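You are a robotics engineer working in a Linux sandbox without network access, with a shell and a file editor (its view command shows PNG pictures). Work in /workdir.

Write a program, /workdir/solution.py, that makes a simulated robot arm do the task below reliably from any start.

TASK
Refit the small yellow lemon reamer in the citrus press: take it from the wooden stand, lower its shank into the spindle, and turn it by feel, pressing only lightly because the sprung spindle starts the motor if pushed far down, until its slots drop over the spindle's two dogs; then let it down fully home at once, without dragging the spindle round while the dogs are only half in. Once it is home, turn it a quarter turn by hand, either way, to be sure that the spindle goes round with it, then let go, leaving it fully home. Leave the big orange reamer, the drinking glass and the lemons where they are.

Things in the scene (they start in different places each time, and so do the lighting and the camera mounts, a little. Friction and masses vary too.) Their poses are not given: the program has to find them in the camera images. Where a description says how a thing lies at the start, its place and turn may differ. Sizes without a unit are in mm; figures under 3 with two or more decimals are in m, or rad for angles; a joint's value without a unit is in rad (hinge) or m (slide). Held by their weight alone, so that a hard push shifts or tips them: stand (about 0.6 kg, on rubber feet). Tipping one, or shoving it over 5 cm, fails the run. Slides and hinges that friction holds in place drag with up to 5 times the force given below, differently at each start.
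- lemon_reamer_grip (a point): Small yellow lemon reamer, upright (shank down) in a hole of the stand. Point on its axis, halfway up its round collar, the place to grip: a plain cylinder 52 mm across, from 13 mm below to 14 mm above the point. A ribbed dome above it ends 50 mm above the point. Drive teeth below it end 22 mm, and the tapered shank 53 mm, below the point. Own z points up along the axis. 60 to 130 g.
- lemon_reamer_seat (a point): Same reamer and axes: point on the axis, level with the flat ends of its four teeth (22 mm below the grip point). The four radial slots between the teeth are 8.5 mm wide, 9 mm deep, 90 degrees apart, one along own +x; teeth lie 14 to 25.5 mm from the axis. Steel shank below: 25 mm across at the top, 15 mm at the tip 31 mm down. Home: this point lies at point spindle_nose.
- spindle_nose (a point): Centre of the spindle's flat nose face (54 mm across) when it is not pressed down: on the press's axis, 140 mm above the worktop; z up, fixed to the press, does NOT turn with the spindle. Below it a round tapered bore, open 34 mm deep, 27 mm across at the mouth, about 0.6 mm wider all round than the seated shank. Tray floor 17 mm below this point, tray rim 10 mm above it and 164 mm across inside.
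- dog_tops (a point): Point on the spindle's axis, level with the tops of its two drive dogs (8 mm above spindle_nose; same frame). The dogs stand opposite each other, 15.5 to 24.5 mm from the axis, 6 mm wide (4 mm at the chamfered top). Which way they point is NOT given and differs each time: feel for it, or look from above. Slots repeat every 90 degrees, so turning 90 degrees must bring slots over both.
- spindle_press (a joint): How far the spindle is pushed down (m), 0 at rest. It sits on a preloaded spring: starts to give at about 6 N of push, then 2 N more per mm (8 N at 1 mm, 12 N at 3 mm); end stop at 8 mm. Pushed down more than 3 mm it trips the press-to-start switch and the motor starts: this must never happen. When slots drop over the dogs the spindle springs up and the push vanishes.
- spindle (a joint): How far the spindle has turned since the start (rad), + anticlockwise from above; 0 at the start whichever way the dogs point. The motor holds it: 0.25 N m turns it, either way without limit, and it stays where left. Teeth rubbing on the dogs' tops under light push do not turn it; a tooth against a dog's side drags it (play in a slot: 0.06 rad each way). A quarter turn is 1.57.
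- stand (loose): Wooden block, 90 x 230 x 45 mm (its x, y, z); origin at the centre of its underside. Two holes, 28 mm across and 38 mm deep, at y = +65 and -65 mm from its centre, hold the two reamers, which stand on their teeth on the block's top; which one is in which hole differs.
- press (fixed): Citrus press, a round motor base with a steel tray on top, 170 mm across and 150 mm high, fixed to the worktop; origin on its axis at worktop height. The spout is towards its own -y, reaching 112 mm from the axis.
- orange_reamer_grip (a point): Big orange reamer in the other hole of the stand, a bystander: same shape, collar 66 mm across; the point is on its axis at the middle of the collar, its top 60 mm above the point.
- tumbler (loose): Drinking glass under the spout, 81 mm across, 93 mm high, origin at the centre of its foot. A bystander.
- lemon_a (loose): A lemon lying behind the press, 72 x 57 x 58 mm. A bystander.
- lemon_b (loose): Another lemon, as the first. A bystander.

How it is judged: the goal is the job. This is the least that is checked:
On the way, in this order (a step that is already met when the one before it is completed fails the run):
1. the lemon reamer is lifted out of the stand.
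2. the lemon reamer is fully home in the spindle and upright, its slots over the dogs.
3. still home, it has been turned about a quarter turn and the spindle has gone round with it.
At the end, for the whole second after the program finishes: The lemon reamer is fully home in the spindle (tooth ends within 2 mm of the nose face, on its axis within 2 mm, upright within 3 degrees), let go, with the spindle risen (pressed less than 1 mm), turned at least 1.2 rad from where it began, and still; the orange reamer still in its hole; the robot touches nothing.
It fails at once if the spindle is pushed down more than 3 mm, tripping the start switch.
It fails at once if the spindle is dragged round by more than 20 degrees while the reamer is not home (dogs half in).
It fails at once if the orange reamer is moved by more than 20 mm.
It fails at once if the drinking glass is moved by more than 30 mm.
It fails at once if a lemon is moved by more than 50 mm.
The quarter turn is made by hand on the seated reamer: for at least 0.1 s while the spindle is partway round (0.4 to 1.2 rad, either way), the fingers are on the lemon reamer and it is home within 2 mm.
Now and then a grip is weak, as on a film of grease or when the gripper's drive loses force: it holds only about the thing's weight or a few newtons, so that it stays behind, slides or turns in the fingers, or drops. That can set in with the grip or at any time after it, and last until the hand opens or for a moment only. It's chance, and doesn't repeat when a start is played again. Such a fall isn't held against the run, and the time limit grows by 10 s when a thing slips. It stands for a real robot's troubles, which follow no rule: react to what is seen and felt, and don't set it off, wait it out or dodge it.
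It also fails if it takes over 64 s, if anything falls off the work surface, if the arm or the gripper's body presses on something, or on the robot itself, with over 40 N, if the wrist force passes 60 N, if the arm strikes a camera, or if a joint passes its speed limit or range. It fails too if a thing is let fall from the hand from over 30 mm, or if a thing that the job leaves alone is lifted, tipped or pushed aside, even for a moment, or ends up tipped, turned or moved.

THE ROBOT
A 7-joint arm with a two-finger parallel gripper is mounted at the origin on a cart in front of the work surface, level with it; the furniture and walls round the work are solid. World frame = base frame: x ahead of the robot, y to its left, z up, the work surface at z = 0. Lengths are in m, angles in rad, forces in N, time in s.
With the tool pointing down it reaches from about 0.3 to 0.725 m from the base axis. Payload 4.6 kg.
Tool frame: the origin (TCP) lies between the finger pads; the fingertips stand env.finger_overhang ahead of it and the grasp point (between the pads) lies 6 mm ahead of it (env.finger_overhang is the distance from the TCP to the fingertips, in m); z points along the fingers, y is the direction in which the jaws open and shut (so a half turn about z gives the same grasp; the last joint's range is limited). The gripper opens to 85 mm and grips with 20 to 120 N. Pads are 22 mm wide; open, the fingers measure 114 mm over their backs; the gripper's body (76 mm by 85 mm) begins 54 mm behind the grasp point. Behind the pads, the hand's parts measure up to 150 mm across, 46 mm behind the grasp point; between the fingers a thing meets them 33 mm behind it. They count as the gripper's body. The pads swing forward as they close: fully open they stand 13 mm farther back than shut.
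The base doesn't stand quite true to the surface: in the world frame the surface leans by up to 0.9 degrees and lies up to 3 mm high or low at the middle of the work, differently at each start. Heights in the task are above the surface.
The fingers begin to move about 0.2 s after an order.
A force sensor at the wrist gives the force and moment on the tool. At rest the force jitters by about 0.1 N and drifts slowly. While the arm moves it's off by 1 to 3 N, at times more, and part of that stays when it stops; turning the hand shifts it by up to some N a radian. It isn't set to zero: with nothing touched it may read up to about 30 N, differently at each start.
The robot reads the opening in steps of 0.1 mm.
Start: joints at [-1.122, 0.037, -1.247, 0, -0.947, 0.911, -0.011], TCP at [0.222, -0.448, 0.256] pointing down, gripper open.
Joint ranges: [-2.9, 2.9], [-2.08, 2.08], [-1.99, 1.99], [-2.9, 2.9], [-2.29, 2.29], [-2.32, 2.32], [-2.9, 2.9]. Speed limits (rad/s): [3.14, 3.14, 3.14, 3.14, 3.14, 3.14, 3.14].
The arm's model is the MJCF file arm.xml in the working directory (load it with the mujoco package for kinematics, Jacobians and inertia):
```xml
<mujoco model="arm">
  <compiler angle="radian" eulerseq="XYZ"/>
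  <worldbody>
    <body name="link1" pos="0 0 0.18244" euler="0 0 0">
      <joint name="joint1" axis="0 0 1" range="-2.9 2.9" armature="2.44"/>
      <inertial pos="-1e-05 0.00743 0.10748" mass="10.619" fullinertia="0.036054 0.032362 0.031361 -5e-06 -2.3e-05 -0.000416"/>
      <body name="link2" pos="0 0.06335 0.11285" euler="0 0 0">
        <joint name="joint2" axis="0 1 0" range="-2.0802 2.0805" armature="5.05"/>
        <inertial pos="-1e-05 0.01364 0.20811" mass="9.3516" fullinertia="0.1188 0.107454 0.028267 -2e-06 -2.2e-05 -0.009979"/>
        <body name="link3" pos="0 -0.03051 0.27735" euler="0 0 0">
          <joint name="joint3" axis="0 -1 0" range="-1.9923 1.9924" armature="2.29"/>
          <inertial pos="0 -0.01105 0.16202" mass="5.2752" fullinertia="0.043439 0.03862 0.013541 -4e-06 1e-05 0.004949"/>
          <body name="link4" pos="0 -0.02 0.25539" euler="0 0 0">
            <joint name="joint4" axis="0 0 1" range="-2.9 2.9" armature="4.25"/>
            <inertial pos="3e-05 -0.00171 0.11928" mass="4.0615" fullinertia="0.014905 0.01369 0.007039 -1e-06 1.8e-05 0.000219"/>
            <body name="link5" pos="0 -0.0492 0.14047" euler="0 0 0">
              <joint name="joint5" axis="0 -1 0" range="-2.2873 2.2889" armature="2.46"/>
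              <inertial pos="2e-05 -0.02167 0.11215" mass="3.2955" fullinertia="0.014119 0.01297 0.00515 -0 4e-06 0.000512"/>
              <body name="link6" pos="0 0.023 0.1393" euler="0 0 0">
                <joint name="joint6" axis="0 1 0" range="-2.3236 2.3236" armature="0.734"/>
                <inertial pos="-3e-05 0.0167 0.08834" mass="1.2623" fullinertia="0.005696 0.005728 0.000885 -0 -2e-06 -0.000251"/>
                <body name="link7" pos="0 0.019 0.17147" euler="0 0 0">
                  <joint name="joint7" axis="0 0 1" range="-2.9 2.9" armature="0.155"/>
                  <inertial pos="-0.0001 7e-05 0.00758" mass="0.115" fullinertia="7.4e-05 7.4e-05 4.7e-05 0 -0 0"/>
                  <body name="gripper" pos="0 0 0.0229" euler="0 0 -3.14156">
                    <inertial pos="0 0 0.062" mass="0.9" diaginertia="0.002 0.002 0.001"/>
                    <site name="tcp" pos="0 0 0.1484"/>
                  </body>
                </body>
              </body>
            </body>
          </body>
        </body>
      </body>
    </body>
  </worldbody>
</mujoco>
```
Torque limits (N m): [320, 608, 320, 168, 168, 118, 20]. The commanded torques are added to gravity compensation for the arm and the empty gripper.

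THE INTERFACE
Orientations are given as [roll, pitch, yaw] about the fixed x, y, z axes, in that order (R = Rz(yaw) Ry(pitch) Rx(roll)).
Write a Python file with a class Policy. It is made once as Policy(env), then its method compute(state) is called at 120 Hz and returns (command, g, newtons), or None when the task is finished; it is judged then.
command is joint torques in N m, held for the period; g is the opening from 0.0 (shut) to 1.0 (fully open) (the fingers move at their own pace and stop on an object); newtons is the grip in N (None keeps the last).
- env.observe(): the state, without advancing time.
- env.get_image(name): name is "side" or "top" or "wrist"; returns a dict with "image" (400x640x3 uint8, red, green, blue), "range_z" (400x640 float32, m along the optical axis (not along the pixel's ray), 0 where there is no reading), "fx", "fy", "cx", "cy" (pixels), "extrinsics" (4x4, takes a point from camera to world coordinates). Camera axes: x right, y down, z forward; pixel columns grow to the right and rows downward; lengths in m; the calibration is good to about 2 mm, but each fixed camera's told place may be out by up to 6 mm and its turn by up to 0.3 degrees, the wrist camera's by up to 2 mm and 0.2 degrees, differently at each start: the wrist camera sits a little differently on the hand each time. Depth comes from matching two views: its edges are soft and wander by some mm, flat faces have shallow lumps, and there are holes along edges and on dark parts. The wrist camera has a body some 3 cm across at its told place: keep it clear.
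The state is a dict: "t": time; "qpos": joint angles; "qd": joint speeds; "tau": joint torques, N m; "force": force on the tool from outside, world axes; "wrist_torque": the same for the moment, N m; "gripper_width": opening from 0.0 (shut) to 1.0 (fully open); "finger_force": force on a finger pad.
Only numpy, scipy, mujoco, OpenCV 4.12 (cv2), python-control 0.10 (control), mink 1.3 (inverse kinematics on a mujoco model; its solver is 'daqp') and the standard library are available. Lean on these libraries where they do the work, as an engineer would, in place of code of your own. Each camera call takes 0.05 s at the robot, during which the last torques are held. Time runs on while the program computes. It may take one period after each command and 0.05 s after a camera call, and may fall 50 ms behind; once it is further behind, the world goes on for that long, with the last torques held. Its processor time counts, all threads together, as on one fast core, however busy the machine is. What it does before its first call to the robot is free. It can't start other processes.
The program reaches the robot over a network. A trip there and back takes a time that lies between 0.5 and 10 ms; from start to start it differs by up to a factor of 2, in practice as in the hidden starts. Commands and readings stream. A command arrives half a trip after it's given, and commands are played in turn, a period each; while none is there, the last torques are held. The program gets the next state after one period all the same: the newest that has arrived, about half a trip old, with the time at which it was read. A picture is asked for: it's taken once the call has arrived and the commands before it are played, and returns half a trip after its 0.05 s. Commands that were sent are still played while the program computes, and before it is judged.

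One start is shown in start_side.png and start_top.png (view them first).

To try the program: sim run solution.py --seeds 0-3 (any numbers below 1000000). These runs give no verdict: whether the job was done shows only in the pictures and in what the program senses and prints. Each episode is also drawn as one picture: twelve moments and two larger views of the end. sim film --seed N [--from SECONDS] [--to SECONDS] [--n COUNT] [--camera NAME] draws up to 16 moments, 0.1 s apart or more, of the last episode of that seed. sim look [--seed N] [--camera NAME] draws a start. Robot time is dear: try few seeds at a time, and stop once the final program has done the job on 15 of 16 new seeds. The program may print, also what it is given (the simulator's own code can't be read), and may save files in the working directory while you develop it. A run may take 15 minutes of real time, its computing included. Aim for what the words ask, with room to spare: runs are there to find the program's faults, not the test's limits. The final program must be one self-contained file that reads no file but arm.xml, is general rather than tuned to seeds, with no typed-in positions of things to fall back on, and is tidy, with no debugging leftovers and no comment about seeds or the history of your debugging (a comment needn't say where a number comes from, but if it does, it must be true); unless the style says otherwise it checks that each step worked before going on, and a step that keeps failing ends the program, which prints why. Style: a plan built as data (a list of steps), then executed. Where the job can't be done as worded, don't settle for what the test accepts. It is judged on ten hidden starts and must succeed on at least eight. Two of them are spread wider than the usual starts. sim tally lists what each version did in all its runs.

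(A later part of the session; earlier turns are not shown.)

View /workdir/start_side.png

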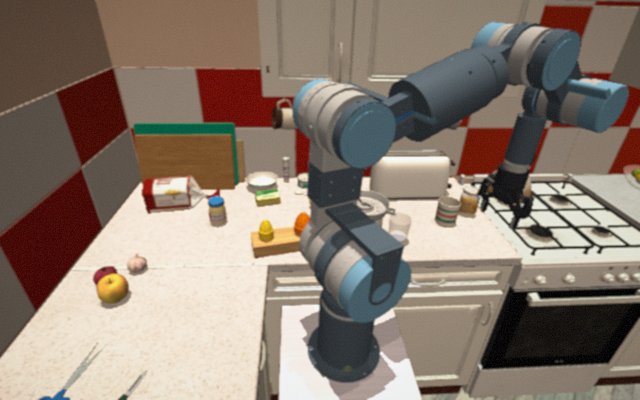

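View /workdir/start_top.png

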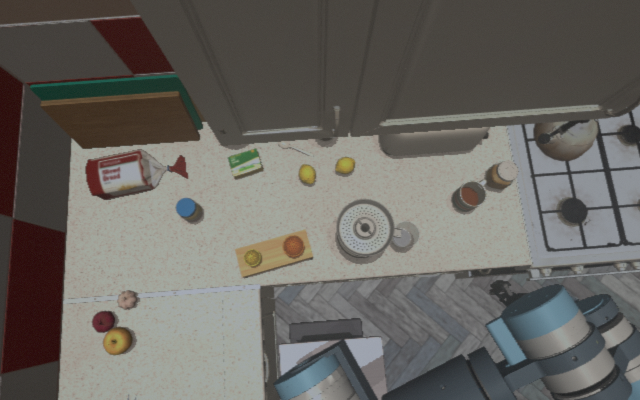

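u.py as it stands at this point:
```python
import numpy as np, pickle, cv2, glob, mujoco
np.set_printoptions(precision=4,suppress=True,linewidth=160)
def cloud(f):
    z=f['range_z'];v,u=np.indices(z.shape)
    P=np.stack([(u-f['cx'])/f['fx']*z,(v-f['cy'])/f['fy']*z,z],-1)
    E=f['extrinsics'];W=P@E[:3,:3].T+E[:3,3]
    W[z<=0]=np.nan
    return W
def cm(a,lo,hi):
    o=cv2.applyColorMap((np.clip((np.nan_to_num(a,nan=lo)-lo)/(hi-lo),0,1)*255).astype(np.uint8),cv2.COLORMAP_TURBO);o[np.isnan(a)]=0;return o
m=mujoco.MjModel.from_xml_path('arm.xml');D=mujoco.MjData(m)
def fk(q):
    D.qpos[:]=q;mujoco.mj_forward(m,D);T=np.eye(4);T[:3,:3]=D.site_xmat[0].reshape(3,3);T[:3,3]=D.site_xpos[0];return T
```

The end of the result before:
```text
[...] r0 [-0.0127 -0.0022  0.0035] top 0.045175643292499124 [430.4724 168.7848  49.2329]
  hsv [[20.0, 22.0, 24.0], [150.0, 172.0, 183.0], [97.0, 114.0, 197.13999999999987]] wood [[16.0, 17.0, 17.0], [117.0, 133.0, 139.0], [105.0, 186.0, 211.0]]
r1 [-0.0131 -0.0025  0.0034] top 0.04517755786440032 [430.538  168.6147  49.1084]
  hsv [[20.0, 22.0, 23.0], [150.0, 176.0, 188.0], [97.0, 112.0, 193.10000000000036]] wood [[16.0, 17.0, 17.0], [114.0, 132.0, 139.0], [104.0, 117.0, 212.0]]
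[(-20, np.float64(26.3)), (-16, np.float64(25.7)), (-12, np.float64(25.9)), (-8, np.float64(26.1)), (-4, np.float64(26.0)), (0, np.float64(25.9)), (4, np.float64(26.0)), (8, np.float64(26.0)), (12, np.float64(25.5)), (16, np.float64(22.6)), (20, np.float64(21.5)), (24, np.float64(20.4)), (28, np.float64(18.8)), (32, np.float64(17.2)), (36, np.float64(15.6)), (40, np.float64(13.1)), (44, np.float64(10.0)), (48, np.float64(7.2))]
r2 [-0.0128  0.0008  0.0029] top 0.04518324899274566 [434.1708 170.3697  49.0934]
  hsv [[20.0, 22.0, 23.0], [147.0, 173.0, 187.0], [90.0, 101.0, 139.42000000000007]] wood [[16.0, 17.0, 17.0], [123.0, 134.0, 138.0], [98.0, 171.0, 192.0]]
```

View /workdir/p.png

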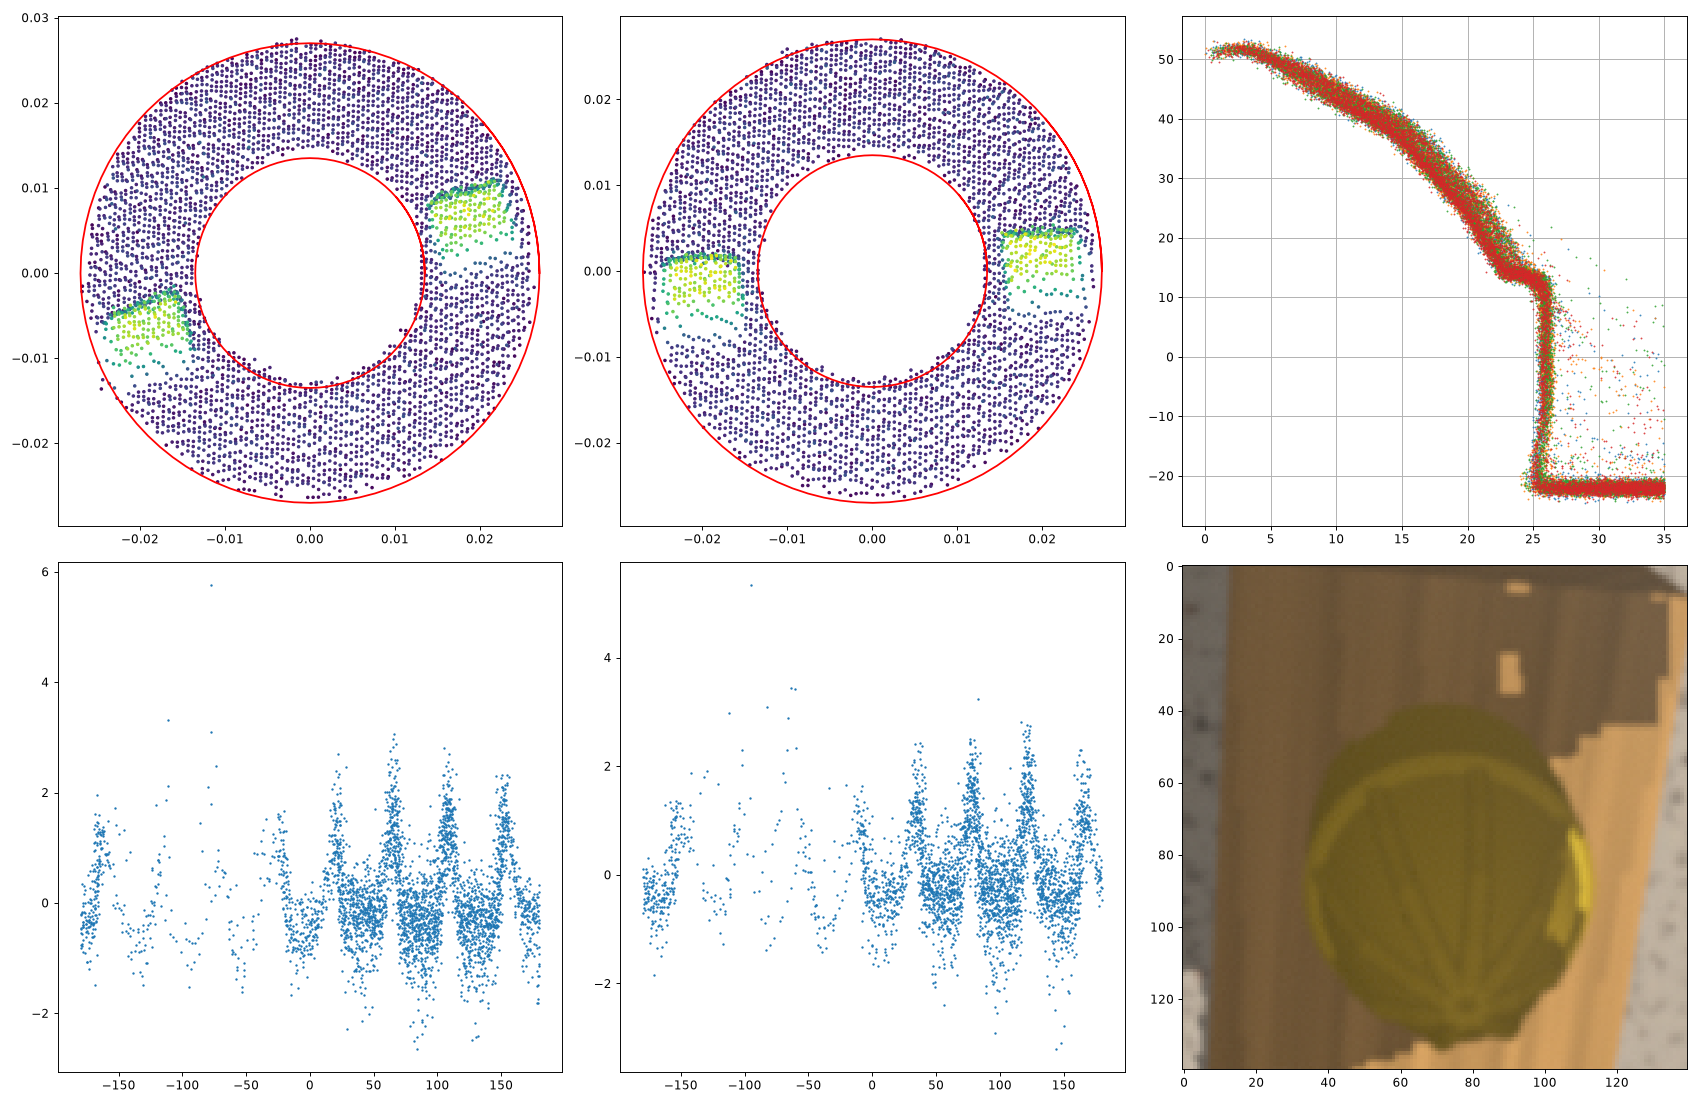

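```bash
cd /workdir; cat > solution.py <<'E'
"""Refit the lemon reamer in the citrus press.

The job is the list PLAN at the end of this file. Each step is a generator that yields once per
control period and raises StepFailed if its own check fails; Policy works through the list.
"""
from collections import Counter, deque, namedtuple

import cv2
import mink
import mujoco
import numpy as np
from scipy import ndimage
from scipy.optimize import least_squares
from scipy.spatial.transform import Rotation

DT = 1 / 120
Z = np.array([0.0, 0.0, 1.0])

# The things (m). Heights on the reamer count from its seat, the flat ends of the teeth.
STAND_HEIGHT = 0.045
NOSE_HEIGHT = 0.140
DOG_HEIGHT = 0.008
SLOT_PLAY = 0.06
SHANK_LENGTH = 0.031
COLLAR_HEIGHT = 0.022
COLLAR_WIDTH = 0.052
RIB_COUNT = 8
REAMER_OUTLINE = 1e-3 * np.array([  # (radius, height); the dome is traced from depth pictures
    (7.5, -31), (12.5, 0), (25.5, 0), (25.5, 9), (26, 9), (26, 35.5), (23, 36.5), (21.6, 42),
    (18.9, 50), (15.6, 58), (13.1, 62), (10.1, 66), (7.2, 70), (3, 73.5)])

# The hand.
JAW_SPAN = 0.085
GRIP_FORCE = 90.0
SEAT_AHEAD = 0.035      # from the TCP to the seat of a well gripped reamer

# Heights of the seat (or of where it would be, with an empty hand) above the spindle's nose.
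VIEW_HEIGHT = 0.030
CARRY_HEIGHT = 0.066

# Working by feel.
TOUCH_FORCE = 3.5       # N; below the spindle's preload
SEARCH_PRESS = 0.0006   # how far the spindle is held down while feeling for the slots
SEARCH_SPEED = 0.45     # rad/s
HOME_TOLERANCE = 0.0012
SLIDE_TOLERANCE = 0.002
TILT_TOLERANCE = np.radians(2.5)


class StepFailed(Exception):
    """A step's check did not pass; the message says why."""


# ---------------------------------------------------------------------------------- geometry

def unit(v):
    return v / np.linalg.norm(v)


def angle_between(a, b):
    return np.arccos(np.clip(a @ b, -1, 1))


def wrap(angle, lowest, period):
    return (angle - lowest) % period + lowest


def bearing(point):
    return np.arctan2(point[1], point[0])


def lean_of(axis):
    """The x and y of the shortest rotation vector that takes the vertical to axis."""
    return np.cross(Z, axis)[:2] / np.sinc(angle_between(Z, axis) / np.pi)


def leaning(lean):
    return Rotation.from_rotvec([lean[0], lean[1], 0]).as_matrix()


def rigid(rotation, position):
    matrix = np.eye(4)
    matrix[:3, :3], matrix[:3, 3] = rotation, position
    return matrix


def matrix_of(pose):
    """A pose is (x, y, z, yaw, lean x, lean y). Its yaw is not wrapped: it winds like the wrist."""
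    return rigid(leaning(pose[4:]) @ Rotation.from_rotvec(pose[3] * Z).as_matrix(), pose[:3])


def beyond(value, band):
    """What is left of a vector or a number outside a dead band."""
    return value * max(0.0, 1 - band / max(np.linalg.norm(value), 1e-9))


# ------------------------------------------------------------------------------------ vision

Reamer = namedtuple("Reamer", "seat axis rib_angle")


def thin(points, count):
    return points[::max(1, len(points) // count)]


def point_cloud(picture, camera_pose, stride):
    """The world points of a picture, and which of them are yellow."""
    depth = picture["range_z"][::stride, ::stride]
    row, column = np.nonzero(depth > 0)
    z = depth[row, column]
    local = np.c_[(column * stride - picture["cx"]) / picture["fx"] * z,
                  (row * stride - picture["cy"]) / picture["fy"] * z, z]
    hsv = cv2.cvtColor(picture["image"], cv2.COLOR_RGB2HSV)
    yellow = cv2.inRange(hsv, (18, 115, 25), (38, 255, 255))[row * stride, column * stride] > 0
    return local @ camera_pose[:3, :3].T + camera_pose[:3, 3], yellow


def over_worktop(points):
    return (points[:, 0] > 0.28) & (points[:, 0] < 0.72) & (np.abs(points[:, 1]) < 0.55)


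def fit_worktop(points):
    """The worktop's plane as (normal, offset along the normal)."""
    points = thin(points[over_worktop(points) & (np.abs(points[:, 2]) < 0.025)], 2000)
    if len(points) < 200:
        raise StepFailed("the worktop is not in view")
    basis = np.c_[points[:, :2], np.ones(len(points))]
    keep = np.ones(len(points), bool)
    for _ in range(5):
        plane = np.linalg.lstsq(basis[keep], points[keep, 2], rcond=None)[0]
        miss = np.abs(basis @ plane - points[:, 2])
        keep = miss < 3 * np.median(miss)
    normal = unit(np.array([-plane[0], -plane[1], 1]))
    return normal, plane[2] * normal[2]


def clusters(points, cell=0.008):
    """Split points into groups that are connected as seen from above."""
    if len(points) == 0:
        return []
    index = ((points[:, :2] - points[:, :2].min(0)) / cell).astype(int)
    grid = np.zeros(index.max(0) + 1, bool)
    grid[tuple(index.T)] = True
    labels, count = ndimage.label(grid, np.ones((3, 3)))
    labels = labels[tuple(index.T)]
    return [points[labels == i + 1] for i in range(count)]


def spot_press(points, heights):
    """Rough x, y of the press: the round patch of the tray's size at the tray's height."""
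    for group in sorted(clusters(points[(heights > 0.112) & (heights < 0.16)]), key=len)[::-1]:
        centre = group[:, :2].mean(0)
        spread = np.sqrt(np.linalg.eigvalsh(np.cov(group[:, :2].T))) if len(group) > 500 else 0
        if np.all(np.abs(spread - 0.042) < 0.008):
            return centre
    raise StepFailed("the press is not in view")


def spot_reamer_on_stand(points, heights, yellow):
    """Rough x, y of the lemon reamer: the yellowest dome that has the stand's top all round it."""
    tall = (heights > 0.078) & (heights < 0.14)
    found = []
    for group in clusters(points[tall]):
        if not 40 < len(group) < 700:
            continue
        centre = group[:, :2].mean(0)
        radius = np.hypot(*(points[:, :2] - centre).T)
        ring = heights[(radius > 0.03) & (radius < 0.044)]
        if len(ring) and np.mean(np.abs(ring - STAND_HEIGHT) < 0.008) > 0.5:
            found.append((np.sum(yellow[tall & (radius < 0.035)]) / len(group), *centre))
    if not found or max(found)[0] < 0.3:
        raise StepFailed("the lemon reamer is not in view on the stand")
    return np.array(max(found)[1:])


def fit_nose(points, guess, up):
    """The centre of the nose face: on the axis of the tray's sloping wall, at the face's height."""
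    frame = leaning(lean_of(up))
    local = (points - guess) @ frame
    local = local[np.abs(local[:, 2]) < 0.03]
    centre, level = np.zeros(2), 0.0
    for slack in (0.012, 0.004):
        radius = np.hypot(*(local[:, :2] - centre).T)
        face = local[(np.abs(radius - 0.02) < 0.004) & (np.abs(local[:, 2] - level) < slack), 2]
        if len(face) < 50:
            raise StepFailed("the spindle's nose is not in view")
        level = np.median(face)
        wall = thin(local[(np.abs(radius - 0.079) < slack + 0.002)
                          & (np.abs(local[:, 2] - level + 0.004) < 0.008)], 1500)
        if len(wall) < 300:
            raise StepFailed("the tray is not in view")
        centre = least_squares(
            lambda x: np.hypot(*(wall[:, :2] - x[:2]).T) - x[2] - x[3] * (wall[:, 2] - level),
            [*centre, 0.08, 0.25], loss="soft_l1", f_scale=0.0005, x_scale=[1, 1, 1, 100],
            max_nfev=20).x[:2]
    return guess + frame @ np.r_[centre, level]


class ReamerModel:
    """Fits the reamer's outline, turned about its axis, to depth points."""

    CELL = 0.0005
    RADIUS, LOWEST, HIGHEST = 0.08, -0.08, 0.12

    def __init__(self):
        outline = np.vstack([REAMER_OUTLINE, REAMER_OUTLINE[::-1] * (-1, 1)])
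        outline = ((outline - (0, self.LOWEST)) / self.CELL).astype(np.float32)
        self.distances = -self.CELL * np.array([
            [cv2.pointPolygonTest(outline, (i, j), True)
             for j in range(int((self.HIGHEST - self.LOWEST) / self.CELL))]
            for i in range(int(self.RADIUS / self.CELL))])

    def distance(self, points, seat, axis):
        offset = points - seat
        height = offset @ axis
        radius = np.linalg.norm(offset - np.outer(height, axis), axis=1)
        cells = np.array([radius, height - self.LOWEST]) / self.CELL
        return ndimage.map_coordinates(self.distances, cells, order=1, mode="nearest")

    def refine(self, points, seat, axis, may_tilt):
        """The nearest well fitting (seat, axis), and the share of the points that lie on it."""
        points, frame = thin(points, 500), leaning(lean_of(axis))

        def placed(x):
            tilted = frame @ unit(np.r_[x[3:], 0.03]) if may_tilt else axis
            return seat + x[:3] + 0.04 * (axis - tilted), tilted

        x = np.zeros(5 if may_tilt else 3)
        for loss, scale in (("soft_l1", 0.003), ("cauchy", 0.001)):
            fit = least_squares(lambda x: self.distance(points, *placed(x)), x,
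                                loss=loss, f_scale=scale, ftol=1e-4, max_nfev=12)
            x = fit.x
        return *placed(x), np.mean(np.abs(fit.fun) < 0.002)

    def find(self, points, seat, axis):
        """The reamer near the expected pose, or None. A tilt too small to be sure of is ignored."""
        points = points[self.distance(points, seat, axis) < 0.02]
        if len(points) < 200:
            return None
        free_seat, free_axis, share = self.refine(points, seat, axis, True)
        if angle_between(free_axis, axis) > TILT_TOLERANCE:
            seat, axis = free_seat, free_axis
        else:
            seat, axis, share = self.refine(points, free_seat, axis, False)
        return Reamer(seat, axis, self.rib_angle(points, seat, axis)) if share > 0.7 else None

    def rib_angle(self, points, seat, axis):
        """Which way the dome's ribs point, up to a whole number of ribs."""
        local = (points - seat) @ leaning(lean_of(axis))
        bulge = self.distance(points, seat, axis)
        dome = (local[:, 2] > 0.04) & (local[:, 2] < 0.064) & (np.abs(bulge) < 0.003)
        phase = RIB_COUNT * bearing(local[dome].T)
        basis = np.c_[np.cos(phase), np.sin(phase), np.ones(len(phase))]
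        return bearing(np.linalg.lstsq(basis, bulge[dome], rcond=None)[0]) / RIB_COUNT


def split_off_hand_part(readings, hands):
    """Split readings taken at several turns of the hand into a true vector and an error that
    turns with the hand (in tool axes)."""
    basis = np.vstack([np.c_[np.eye(3), hand[:3, :2]] for hand in hands])
    x = np.linalg.lstsq(basis, np.ravel(readings), rcond=None)[0]
    return x[:3], np.r_[x[3:], 0], np.abs(basis @ x - np.ravel(readings)).max()


# --------------------------------------------------------------------------------------- arm

class Arm:
    """Stiff position control of a frame that is fixed to the hand: the reamer's seat, z up."""

    KP, KD, KI = 1400.0, 55.0, 9000.0   # per unit of inertia
    DRY_FRICTION = np.array([2.7, 4.5, 3.8, 1.8, 1.7, 1.3, 0.2])
    VISCOUS_FRICTION = np.array([3.1, 4.1, 2.6, 1.5, 1.4, 0.85, 0.11])
    GOOD_GRIP = rigid(np.diag([1.0, -1.0, -1.0]), SEAT_AHEAD * Z)

    def __init__(self, model, state):
        self.model, self.data = model, mujoco.MjData(model)
        self.reference = mink.Configuration(model, state["qpos"])
        self.reach = mink.FrameTask("tcp", "site", position_cost=1.0, orientation_cost=0.5)
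        self.posture = mink.PostureTask(model, 1e-3 * np.array([0, 1, 1, 5, 1, 1, 0]), gain=0.02)
        self.posture.set_target(state["qpos"])
        self.limits = [mink.ConfigurationLimit(model, min_distance_from_limits=0.05),
                       mink.VelocityLimit(model, {f"joint{i + 1}": 2.6 for i in range(7)})]
        self.speed, self.integral = np.zeros(7), np.zeros(7)
        self.wrenches, self.wrench_zero = deque(maxlen=12), np.zeros(6)
        self.opening = 1.0
        self.resting = False
        self.sense(state)
        self.seat_in_hand = self.GOOD_GRIP
        seat = self.hand @ self.seat_in_hand
        self.goal = np.r_[seat[:3, 3], bearing(seat[:3, 0]), lean_of(seat[:3, 2])]

    def sense(self, state):
        self.state = state
        self.data.qpos[:] = state["qpos"]
        mujoco.mj_forward(self.model, self.data)
        site = self.data.site("tcp")
        self.hand = rigid(site.xmat.reshape(3, 3), site.xpos)
        self.width = state["gripper_width"] * JAW_SPAN
        self.wrenches.append(np.r_[state["force"], state["wrist_torque"]])
        wrench = np.mean(list(self.wrenches)[-4:], axis=0) - self.wrench_zero
        self.force, self.moment = wrench[:3], wrench[3:]

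    def zero_sensor(self):
        self.wrench_zero = np.mean(self.wrenches, axis=0)
        self.force, self.moment = np.zeros(3), np.zeros(3)

    @property
    def seat(self):
        return (self.hand @ self.seat_in_hand)[:3, 3]

    @property
    def axis(self):
        return (self.hand @ self.seat_in_hand)[:3, 2]

    @property
    def twist(self):
        """How far the hand is turned from the middle of the last joint's range."""
        return self.goal[3] - bearing(self.goal)

    def steer_by(self, seat, axis):
        """Make the frame that is now at seat, along axis, the controlled one, without moving."""
        hand_goal = matrix_of(self.goal) @ np.linalg.inv(self.seat_in_hand)
        lag = hand_goal @ np.linalg.inv(self.hand)
        self.goal = np.r_[lag[:3] @ np.r_[seat, 1], self.goal[3], lean_of(lag[:3, :3] @ axis)]
        self.seat_in_hand = np.linalg.inv(hand_goal) @ matrix_of(self.goal)

    def steer_by_empty_hand(self):
        frame = self.hand @ self.GOOD_GRIP
        self.steer_by(frame[:3, 3], frame[:3, 2])

    def torques(self):
        hand_goal = matrix_of(self.goal) @ np.linalg.inv(self.seat_in_hand)
        self.reach.set_target(mink.SE3.from_matrix(hand_goal))
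        speed = mink.solve_ik(self.reference, [self.reach, self.posture], DT, "daqp",
                              damping=1e-8, limits=self.limits)
        error = self.reference.q - self.state["qpos"]
        self.reference.integrate_inplace(speed, DT)
        acceleration = np.clip((speed - self.speed) / DT, -10, 10)
        self.speed = speed
        self.integral = np.clip(self.integral + error * DT, -0.0015, 0.0015)
        acceleration += self.KP * error + self.KI * self.integral
        if self.resting:    # these torques will be held during a picture: let friction do the work
            acceleration *= 0.5
        else:
            acceleration += self.KD * (speed - self.state["qd"])
        torques = np.zeros(7)
        mujoco.mj_mulM(self.model, self.data, torques, acceleration)
        return torques + self.DRY_FRICTION * np.tanh(speed / 0.002) + self.VISCOUS_FRICTION * speed


# --------------------------------------------------------------------------------------- job

def wait(seconds):
    for _ in range(round(seconds / DT)):
        yield


def smooth_shares(seconds):
    """The share of a minimum-jerk move that is done after each period, starting with 0."""
    u = np.linspace(0, 1, round(seconds / DT) + 1)
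    return u ** 3 * (10 - 15 * u + 6 * u ** 2)


class Job:
    """What is known about the scene, and the steps that the plan is made of."""

    def __init__(self, env):
        self.env = env
        self.shape = ReamerModel()
        self.arm = Arm(mujoco.MjModel.from_xml_path("arm.xml"), env.observe())
        self.camera_fix = np.eye(4)     # correction of the wrist camera's mount, in tool axes
        self.up = Z                     # the worktop's normal
        self.nose = None
        self.reamer = None              # as last seen
        self.gripped_at = None          # the reamer's seat in the world when the fingers closed
        self.first_hold = None          # and in tool axes
        self.touch_height = None        # of the seat above the nose, at the last touch
        self.turned = 0.0               # how far the reamer has gone round while home

    # Places.

    def height(self, point):
        return (point - self.nose) @ self.up

    def sideways(self, vector):
        return vector - (vector @ self.up) * self.up

    def at_height(self, point, height):
        return point + (height - self.height(point)) * self.up

    def upright(self, point, twist):
        return np.r_[point, bearing(point) + twist, lean_of(self.up)]

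    def in_spindle(self):
        off_axis = np.linalg.norm(self.sideways(self.reamer.seat - self.nose))
        return off_axis < 0.006 and self.height(self.reamer.seat) < 2 * DOG_HEIGHT

    def is_home(self):
        return (self.in_spindle() and self.height(self.reamer.seat) < HOME_TOLERANCE
                and angle_between(self.reamer.axis, self.up) < TILT_TOLERANCE)

    # Seeing.

    def look(self, camera="wrist", stride=2):
        yield from wait(0.1)
        self.arm.resting = True
        yield
        picture = self.env.get_image(camera)
        self.arm.resting = False
        pose, hand = picture["extrinsics"], self.arm.hand
        if camera == "wrist":
            pose = hand @ self.camera_fix @ np.linalg.inv(hand) @ pose
        return point_cloud(picture, pose, stride)

    def see_reamer(self, seat, axis):
        points, yellow = yield from self.look()
        reamer = self.shape.find(points[yellow], seat, axis)
        if reamer is None:
            raise StepFailed("the reamer is not where it should be")
        self.reamer = reamer
        yield

    def see_reamer_in_hand(self):
        """Measure how the reamer sits in the fingers, and steer by that from now on."""
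        yield from self.see_reamer(self.arm.seat, self.arm.axis)
        self.arm.steer_by(self.reamer.seat, self.reamer.axis)

    def check_hold(self):
        hold = self.arm.seat_in_hand
        slide = np.linalg.norm(hold[:3, 3] - self.first_hold)
        tilt = angle_between(hold[:3, 2], -Z)
        if slide > SLIDE_TOLERANCE or tilt > TILT_TOLERANCE:
            raise StepFailed(f"the reamer has slid {1e3 * slide:.1f} mm in the fingers "
                             f"and leans {np.degrees(tilt):.0f} degrees")

    # Moving.

    def zero_sensor(self):
        yield from wait(0.15)
        self.arm.zero_sensor()

    def move(self, pose, speed=0.25, bow=0.0, force_limit=25.0):
        """Move smoothly to pose, bowing towards the robot on the way; stop at a bump."""
        arm = self.arm
        start, force = arm.goal.copy(), arm.force
        change = pose - start
        turn = max(abs(pose[3] - bearing(pose) - arm.twist), 2 * np.linalg.norm(change[4:]))
        length = np.linalg.norm(change[:3])
        for share in smooth_shares(max(0.2, length / speed, 2.2 * length ** 0.5,
                                       0.8 * turn, 0.9 * turn ** 0.5)):
            arm.goal = start + share * change
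            arm.goal[0] -= bow * np.sin(np.pi * share)
            yield
            if np.linalg.norm(arm.force - force) > force_limit:
                raise StepFailed("the hand met something on its way")

    def rise(self, distance, **options):
        yield from self.move(self.arm.goal + np.r_[distance * self.up, 0, 0, 0], **options)

    def travel(self, pose, clearance):
        """Go up to clearance, across and down to pose, keeping the wrist off the wall cabinet."""
        arm = self.arm
        if np.linalg.norm(self.sideways(pose[:3] - arm.goal[:3])) > 0.03:
            if self.height(arm.goal[:3]) < clearance - 0.002:
                yield from self.rise(clearance - self.height(arm.goal[:3]))
            above = np.r_[self.at_height(pose[:3], max(clearance, self.height(pose[:3]))), pose[3:]]
            yield from self.move(above, bow=max(0.0, (pose[0] + arm.goal[0]) / 2 - 0.47))
        if np.linalg.norm(pose - arm.goal) > 1e-6:
            yield from self.move(pose)

    def give_way(self, band):
        """For one period, yield to a sideways force of more than band newtons."""
        speed = 0.0004 * beyond(self.sideways(self.arm.force), band)
        self.arm.goal[:3] += np.clip(speed, -0.006, 0.006) * DT

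    def descend(self, expected, lowest, speed=0.02):
        """Lower the reamer until it rests on something, slowly from the expected height on,
        yielding to sideways force and to twist. Tells whether it touched above lowest."""
        arm = self.arm
        sinking, touching = 0.0, 0
        for _ in range(round(6 / DT)):
            height = self.height(arm.goal[:3])
            if arm.force @ self.up > TOUCH_FORCE:
                if touching == 0:
                    self.touch_height = self.height(arm.seat)
                touching, wanted = touching + 1, 0.0
            else:
                touching, wanted = 0, np.clip(6 * (height - expected), 0.005, speed)
            if touching > 0.12 / DT:
                return True
            if height < lowest and not touching:
                break
            sinking += np.clip(wanted - sinking, -0.5 * DT, 0.15 * DT)
            arm.goal[:3] -= sinking * DT * self.up
            arm.goal[3] += np.clip(2 * beyond(arm.moment @ self.up, 0.04), -0.2, 0.2) * DT
            self.give_way(2.5)
            yield
        return False

    def turn_until_push_vanishes(self, angle):
        """Turn on the dogs' tops by up to angle. The sensor's zero shifts as the hand turns, so
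        the push is compared with what it was a moment ago. Tells whether it vanished."""
        arm = self.arm
        pushes = deque([arm.force @ self.up] * 60, maxlen=60)
        rate, done, vanished = 0.0, 0.0, 0
        while done < abs(angle) or rate > 0 or vanished:
            push, usual = arm.force @ self.up, np.median(pushes)
            if push < usual - TOUCH_FORCE:
                vanished += 1
                if vanished > 0.2 / DT:
                    return True
            else:
                vanished = 0
                pushes.append(push)
            wanted = 0.0 if vanished or done >= abs(angle) else SEARCH_SPEED
            rate += np.clip(wanted - rate, -4 * DT, 4 * DT)
            done += rate * DT
            arm.goal[3] += np.sign(angle) * rate * DT
            yield
        return False

    def set_jaws(self, opening):
        """Order an opening and wait until the fingers have stopped."""
        self.arm.opening = opening
        yield from wait(0.3)
        widths = deque(maxlen=20)
        for _ in range(round(2 / DT)):
            widths.append(self.arm.width)
            if len(widths) == widths.maxlen and np.ptp(widths) < 0.00025:
                break
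            yield

    # The steps.

    def survey(self):
        """Find the press and the reamer roughly, from above."""
        points, yellow = yield from self.look("top", stride=1)
        keep = over_worktop(points) & (points[:, 2] < 0.2)
        points, yellow = points[keep], yellow[keep]
        self.up, offset = fit_worktop(points)
        heights = points @ self.up - offset

        def placed(xy, height):
            return np.r_[xy, (offset + height - xy @ self.up[:2]) / self.up[2]]

        self.nose = placed(spot_press(points, heights), NOSE_HEIGHT)
        seat = placed(spot_reamer_on_stand(points, heights, yellow), STAND_HEIGHT)
        self.reamer = Reamer(seat, self.up, 0.0)
        yield from self.zero_sensor()

    def measure_spindle(self):
        """Look at the spindle from three sides, which also shows how the wrist camera is off."""
        hands, noses, ups = [], [], []
        for twist in (-np.pi / 2, 0, np.pi / 2):
            yield from self.move(self.upright(self.at_height(self.nose, VIEW_HEIGHT), twist))
            points, _ = yield from self.look()
            hands.append(self.arm.hand)
            ups.append(fit_worktop(points)[0])
            noses.append(fit_nose(points, self.nose, ups[-1]))
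        nose, shift, mismatch = split_off_hand_part(noses, hands)
        up, skew, _ = split_off_hand_part(ups, hands)
        if mismatch > 0.001:
            raise StepFailed(f"the views of the spindle disagree by {1e3 * mismatch:.1f} mm")
        self.nose, self.up = nose, unit(up)
        pivot = np.linalg.inv(hands[-1])[:3] @ np.r_[nose, 1]
        rotation = Rotation.from_rotvec(np.cross(skew, -Z)).as_matrix()
        self.camera_fix = rigid(rotation, pivot - rotation @ (pivot + shift))

    def grip(self):
        """Take the standing reamer by its collar."""
        arm = self.arm
        twist = np.copysign(np.pi / 2, -self.turned) if self.in_spindle() else 0.0
        yield from self.travel(self.upright(self.reamer.seat + 0.07 * self.up, twist), VIEW_HEIGHT)
        yield from self.see_reamer(self.reamer.seat, self.up)
        seat = self.reamer.seat + COLLAR_HEIGHT * (self.reamer.axis - self.up)
        yield from self.move(self.upright(seat, twist), speed=0.07, force_limit=8.0)
        yield from self.set_jaws(0.0)
        if abs(arm.width - COLLAR_WIDTH) > 0.004:
            raise StepFailed(f"the fingers closed to {1e3 * arm.width:.0f} mm, not on the collar")
        yield from self.see_reamer_in_hand()
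        self.gripped_at, self.first_hold = self.reamer.seat, arm.seat_in_hand[:3, 3]
        self.check_hold()

    def lift(self):
        """Draw the shank most of the way out of its hole and see that the reamer comes along."""
        yield from self.zero_sensor()
        yield from self.rise(0.6 * SHANK_LENGTH, speed=0.035)
        yield from self.see_reamer_in_hand()
        self.check_hold()

    def put_back(self):
        level = self.height(self.gripped_at)
        yield from self.descend(level, level - 0.001)

    def carry(self):
        """Bring the reamer over the spindle."""
        above = self.upright(self.at_height(self.nose, CARRY_HEIGHT), -np.pi / 2)
        yield from self.travel(above, CARRY_HEIGHT)
        yield from self.see_reamer_in_hand()
        yield from self.move(self.upright(self.at_height(self.nose, SHANK_LENGTH + 0.012),
                                          self.arm.twist), force_limit=7.0)

    def lower(self):
        """Lower the shank into the bore until the teeth rest on the dogs, or on the nose."""
        if self.in_spindle():
            yield from self.move(self.upright(self.at_height(self.nose, DOG_HEIGHT + 0.003),
                                              self.arm.twist), speed=0.01)
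        yield from self.zero_sensor()
        touched = yield from self.descend(DOG_HEIGHT + 0.001, -0.0015, speed=0.025)
        yield from self.see_reamer_in_hand()
        self.check_hold()
        if not touched or self.touch_height > DOG_HEIGHT + 0.002:
            raise StepFailed("the teeth were not felt to land on the spindle")

    def feel_for_slots(self):
        """Turn under a light push until the spindle springs up into the slots. The short turn
        back finds a slot whose edge is on a dog's chamfer, which the long turn would drag."""
        yield from self.rise(self.touch_height - SEARCH_PRESS - self.height(self.arm.goal[:3]))
        yield from wait(0.1)
        for angle in (-0.08, np.pi / 2 + 0.2):
            if (yield from self.turn_until_push_vanishes(angle)):
                return
        raise StepFailed("the slots did not drop over the dogs")

    def let_down(self):
        """Let the reamer down over the dogs until its teeth rest on the nose."""
        self.arm.zero_sensor()
        yield from self.descend(0.0, -0.0015)
        yield from self.see_reamer_in_hand()
        self.check_hold()
        if not self.is_home():
            raise StepFailed(f"it stopped {1e3 * self.height(self.reamer.seat):.1f} mm short")

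    def quarter_turn(self):
        """Turn the seated reamer in strokes shorter than the ribs' spacing. After each, the ribs
        show how far it really went, and the drag that was felt shows that the spindle went too."""
        arm = self.arm
        yield from self.rise(0.0002 - self.height(arm.goal[:3]))
        yield from self.zero_sensor()
        way = np.sign(self.turned) or (1.0 if arm.twist < 0.9 else -1.0)
        remaining = np.pi / 2 + SLOT_PLAY - abs(self.turned)
        count = int(np.ceil(remaining / 0.56))
        for _ in range(count):
            stroke, ribs, drags = remaining / count, self.reamer.rib_angle, []
            for share in np.diff(smooth_shares(1.0)):
                arm.goal[3] += way * stroke * share
                self.give_way(4.0)
                yield
                drags.append(-way * arm.moment @ self.up)
            yield from self.see_reamer(self.nose, self.up)
            went = wrap(way * (self.reamer.rib_angle - ribs), -0.12, 2 * np.pi / RIB_COUNT)
            self.turned += way * went
            if not self.is_home():
                raise StepFailed("the reamer rose off the nose")
            if went < stroke - 0.1:
                raise StepFailed(f"the reamer turned {stroke - went:.2f} rad in the fingers")
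            if stroke > 4 * SLOT_PLAY and np.percentile(drags, 75) < 0.1:
                raise StepFailed("the spindle was not felt to go round")
        for _ in wait(0.3):     # take the strain off the dogs
            arm.goal[3] -= way * 0.1 * DT
            yield

    def let_go(self):
        """Open the hand and draw it up clear of the reamer."""
        yield from self.set_jaws(1.0)
        if self.arm.width < COLLAR_WIDTH + 0.02:
            raise StepFailed("the fingers did not open")
        self.arm.steer_by_empty_hand()
        yield from self.rise(0.07, speed=0.1)

    def inspect(self):
        yield from self.see_reamer(self.nose, self.up)
        if not self.is_home():
            raise StepFailed("the reamer did not stay home")
        print(f"Done: the reamer is home ({1e3 * self.height(self.reamer.seat):+.1f} mm) "
              f"and has turned {self.turned:+.2f} rad with the spindle.")


# -------------------------------------------------------------------------------------- plan

# A step is passed over if skip_if holds. If it fails, the steps of its remedy are done and the
# plan is taken up again at the step named by resume.
Step = namedtuple("Step", "name action skip_if remedy resume", defaults=(None, (), "grip"))

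PUT_BACK = Step("put back", Job.put_back)
OPEN_HAND = Step("open the hand", Job.let_go)
PLAN = [
    Step("survey", Job.survey, resume="survey"),
    Step("measure the spindle", Job.measure_spindle, resume="measure the spindle"),
    Step("grip", Job.grip, remedy=[OPEN_HAND]),
    Step("lift", Job.lift, skip_if=Job.in_spindle, remedy=[PUT_BACK, OPEN_HAND]),
    Step("carry", Job.carry, skip_if=Job.in_spindle, remedy=[OPEN_HAND]),
    Step("lower", Job.lower, skip_if=Job.is_home, remedy=[OPEN_HAND]),
    Step("feel for the slots", Job.feel_for_slots, skip_if=Job.is_home, remedy=[OPEN_HAND]),
    Step("let down", Job.let_down, skip_if=Job.is_home, remedy=[OPEN_HAND]),
    Step("quarter turn", Job.quarter_turn, remedy=[OPEN_HAND]),
    Step("let go", Job.let_go, resume="let go"),
    Step("inspect", Job.inspect),
]
MAX_FAILURES = 4    # of any one step


class Policy:
    def __init__(self, env):
        self.job = Job(env)
        self.run = self.execute(PLAN)

    def execute(self, plan):
        names = [step.name for step in plan]
        queue, failures = deque(plan), Counter()
        while queue:
            step = queue.popleft()
            if step.skip_if and step.skip_if(self.job):
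                continue
            try:
                yield from step.action(self.job)
            except StepFailed as reason:
                failures[step.name] += 1
                print(f"Step '{step.name}' failed at {self.job.arm.state['t']:.1f} s: {reason}.")
                if failures[step.name] == MAX_FAILURES:
                    print(f"Giving up: step '{step.name}' keeps failing.")
                    return
                queue = deque([*step.remedy, *plan[names.index(step.resume):]])

    def compute(self, state):
        arm = self.job.arm
        arm.sense(state)
        try:
            next(self.run)
        except StopIteration:
            return None
        return arm.torques(), arm.opening, GRIP_FORCE
E
cat > devtail.py <<'E'

# ---- development harness (appended to a copy of the solution)
import pickle, time
_P=Policy; _EV=[]; _IM=[]
def _wrapstep(s):
    def act(job):
        _EV.append((job.arm.state['t'],s.name)); job.cur=s.name; job.t0=job.arm.state['t']
        yield from s.action(job)
    return s._replace(action=act,remedy=[_wrapstep(r) for r in s.remedy])
PLAN[:]=[_wrapstep(s) for s in PLAN]
_ref=ReamerModel.refine
def _r(self,p,s,a,t):
    o=_ref(self,p,s,a,t)
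    if t: self.dbg=(len(p),round(float(np.degrees(angle_between(o[1],a))),2),round(float(o[2]),2))
    return o
ReamerModel.refine=_r
_see=Job.see_reamer
def _s(self,*a,**k):
    yield from _see(self,*a,**k)
    r=self.reamer
    if VERB: print('%5.1f %-12s hand %s nose %s h %.2f rib %.3f %s w %.1f ff %.0f touch %s'%(self.arm.state['t'],self.cur,np.round(1e3*(np.linalg.inv(self.arm.hand)@np.r_[r.seat,1])[:3],2),np.round(1e3*self.sideways(r.seat-self.nose)[:2],2),1e3*self.height(r.seat),r.rib_angle,self.shape.dbg,self.arm.width*1e3,self.arm.state['finger_force'],self.touch_height and round(self.touch_height*1e3,2)))
Job.see_reamer=_s
class _Env:
    def __init__(s,e): s.e=e;s.observe=e.observe;s.finger_overhang=e.finger_overhang
    def get_image(s,n):
        f=s.e.get_image(n);_IM.append(dict(f,name=n,t=s.job.arm.state['t'],q=s.job.arm.state['qpos'],step=s.job.cur));return f
class Policy(_P):
    def __init__(s,env):
        _EV.clear();_IM.clear();e=_Env(env);_P.__init__(s,e);e.job=s.job;s.log=[];s.mem={}
    def compute(s,st):
        t0=time.process_time();o=_P.compute(s,st);a=s.job.arm
        if o is None or st['t']>TMAX:
            name='d/r_%d.pkl'%int(_IM[0]['extrinsics'][0,3]*1e5);print(name,[(round(t,1),n) for t,n in _EV])
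            pickle.dump((s.log,_IM,_EV,s.job.nose,s.job.up),open(name,'wb'));return None
        o=inject(s,st,o)
        s.log.append(dict(st,goal=a.goal.copy(),seat=a.seat,F=a.force,M=a.moment,cmd=o[0],qr=a.reference.q,cpu=time.process_time()-t0))
        return o
def inject(s,st,o): return o
VERB=True;TMAX=63
E
cat > pl.py <<'E'
import sys
from u import *
import matplotlib; matplotlib.use('Agg'); import matplotlib.pyplot as plt
log,im,ev,nose,up=pickle.load(open(sys.argv[1],'rb'))
L={k:np.array([l[k] for l in log]) for k in log[0]}
print('cpu',np.round(L['cpu'][L['cpu']>.008],3),np.median(L['cpu']))
t=L['t'];s=(t>float(sys.argv[2]))&(t<float(sys.argv[3]));L={k:v[s] for k,v in L.items()};t=L['t']
fig,ax=plt.subplots(7,1,figsize=(18,16),sharex=True)
ax[0].plot(t,(L['seat']-L['goal'][:,:3])*1e3);ax[0].set_ylim(-.6,.6);ax[1].plot(t,L['F']);ax[2].plot(t,L['M']);ax[3].plot(t,(L['seat']-nose)@up*1e3);ax[3].plot(t,(L['seat']-nose)[:,:2]*1e3);ax[3].set_ylim(-3,14);ax[4].plot(t,L['qpos']);ax[5].plot(t,L['finger_force']);ax[5].plot(t,L['gripper_width']*85);ax[6].plot(t,L['cmd'])
for a in ax:
    a.grid()
    for e,n in ev:
        if t[0]<e<t[-1]: a.axvline(e,c='k',lw=.5);ax[0].text(e,.5,n)
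plt.tight_layout();plt.savefig('p.png',dpi=90)
E
cat solution.py devtail.py > dev.py; sim run dev.py --seeds 0-1
```

```text
seed 0: ran (24.02 s, 0.13 s of it while the program computed)
  peaks (forces smoothed over 0.04 s; joint_speed as a share of its limit): {'wrist_N': 52.26, 'joint_speed': 0.74}
  printed:
      7.5 grip         hand [  0.29  -4.76 108.12] nose [-73.37 460.53] h -94.32 rib 0.336 (1382, 0.52, 0.98) w 85.0 ff 0 touch None
      9.4 grip         hand [-1.700e-01  1.000e-02  3.554e+01] nose [-73.35 460.55] h -94.38 rib 0.324 (3562, 0.64, 0.99) w 49.3 ff 90 touch None
    Step 'lift' failed at 9.7 s: the hand met something on its way.
     11.9 grip         hand [-2.5000e-01  6.0000e-02  1.0508e+02] nose [-73.5  460.39] h -94.44 rib 0.325 (1433, 0.7, 0.97) w 85.0 ff 0 touch -94.45
     13.7 grip         hand [-2.000e-02  4.000e-02  3.539e+01] nose [-73.36 460.46] h -94.36 rib 0.331 (3578, 0.69, 1.0) w 49.3 ff 90 touch -94.45
    Step 'lift' failed at 14.0 s: the hand met something on its way.
     16.2 grip         hand [-3.3000e-01  7.0000e-02  1.0515e+02] nose [-73.63 460.23] h -94.42 rib 0.315 (1430, 0.57, 0.98) w 85.0 ff 0 touch -94.42
     18.0 grip         hand [-0.13  0.   35.46] nose [-73.6  460.31] h -94.40 rib 0.328 (3571, 0.37, 0.99) w 49.4 ff 89 touch -94.42
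    Step 'lift' failed at 18.3 s: the hand met something on its way.
     20.5 grip         hand [-2.9000e-01  5.0000e-02  1.0512e+02] nose [-73.77 460.13] h -94.46 rib 0.326 (1427, 0.4, 0.98) w 85.0 ff 0 touch -94.47
     22.3 grip         hand [-0.11  0.06 35.47] nose [-73.7  460.14] h -94.45 rib 0.322 (3570, 0.58, 0.99) w 49.3 ff 90 touch -94.47
    Step 'lift' failed at 22.6 s: the hand met something on its way.
    Giving up: step 'lift' keeps failing.
    d/r_29463.pkl [(0.0, 'survey'), (0.3, 'measure the spindle'), (5.0, 'grip'), (9.4, 'lift'), (9.7, 'put back'), (10.2, 'open the hand'), (11.5, 'grip'), (13.7, 'lift'), (14.0, 'put back'), (14.5, 'open the hand'), (15.8, 'grip'), (18.0, 'lift'), (18.3, 'put back'), (18.8, 'open the hand'), (20.1, 'grip'), (22.3, 'lift')]
seed 1: ran (23.38 s, 0.09 s of it while the program computed)
  peaks (forces smoothed over 0.04 s; joint_speed as a share of its limit): {'wrist_N': 48.54, 'joint_speed': 0.74}
  printed:
      7.1 grip         hand [  2.86   8.03 100.36] nose [-10.6  336.86] h -94.53 rib -0.214 (1556, 0.49, 0.95) w 85.0 ff 0 touch None
      8.8 grip         hand [-0.08  0.07 35.68] nose [-10.52 336.81] h -94.73 rib -0.220 (3608, 0.42, 0.97) w 49.3 ff 90 touch None
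    Step 'lift' failed at 9.1 s: the hand met something on its way.
     11.3 grip         hand [-1.1000e-01 -4.0000e-02  1.0481e+02] nose [-10.71 336.71] h -94.54 rib -0.219 (1476, 0.54, 0.95) w 85.0 ff 0 touch -94.82
     13.1 grip         hand [-0.06  0.07 35.7 ] nose [-10.64 336.72] h -94.79 rib -0.216 (3617, 0.44, 0.98) w 49.3 ff 91 touch -94.82
    Step 'lift' failed at 13.4 s: the hand met something on its way.
     15.6 grip         hand [-5.0000e-02 -7.0000e-02  1.0478e+02] nose [-10.84 336.71] h -94.57 rib -0.216 (1481, 0.2, 0.95) w 85.0 ff 0 touch -94.86
     17.4 grip         hand [-0.15  0.07 35.68] nose [-10.81 336.64] h -94.79 rib -0.218 (3596, 0.4, 0.98) w 49.3 ff 91 touch -94.86
    Step 'lift' failed at 17.7 s: the hand met something on its way.
     19.9 grip         hand [-1.3000e-01 -8.0000e-02  1.0479e+02] nose [-10.99 336.59] h -94.58 rib -0.214 (1468, 0.61, 0.96) w 85.0 ff 0 touch -94.87
     21.7 grip         hand [-0.06  0.11 35.7 ] nose [-10.91 336.54] h -94.81 rib -0.222 (3606, 0.41, 0.97) w 49.3 ff 90 touch -94.87
    Step 'lift' failed at 22.0 s: the hand met something on its way.
    Giving up: step 'lift' keeps failing.
    d/r_31134.pkl [(0.0, 'survey'), (0.3, 'measure the spindle'), (4.7, 'grip'), (8.8, 'lift'), (9.1, 'put back'), (9.6, 'open the hand'), (10.9, 'grip'), (13.1, 'lift'), (13.4, 'put back'), (13.9, 'open the hand'), (15.2, 'grip'), (17.4, 'lift'), (17.7, 'put back'), (18.2, 'open the hand'), (19.5, 'grip'), (21.7, 'lift')]
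seed 0 drawn, picture: /workdir/pics/film_10_0.png
seed 1 drawn, picture: /workdir/pics/film_10_1.png
2 run
```

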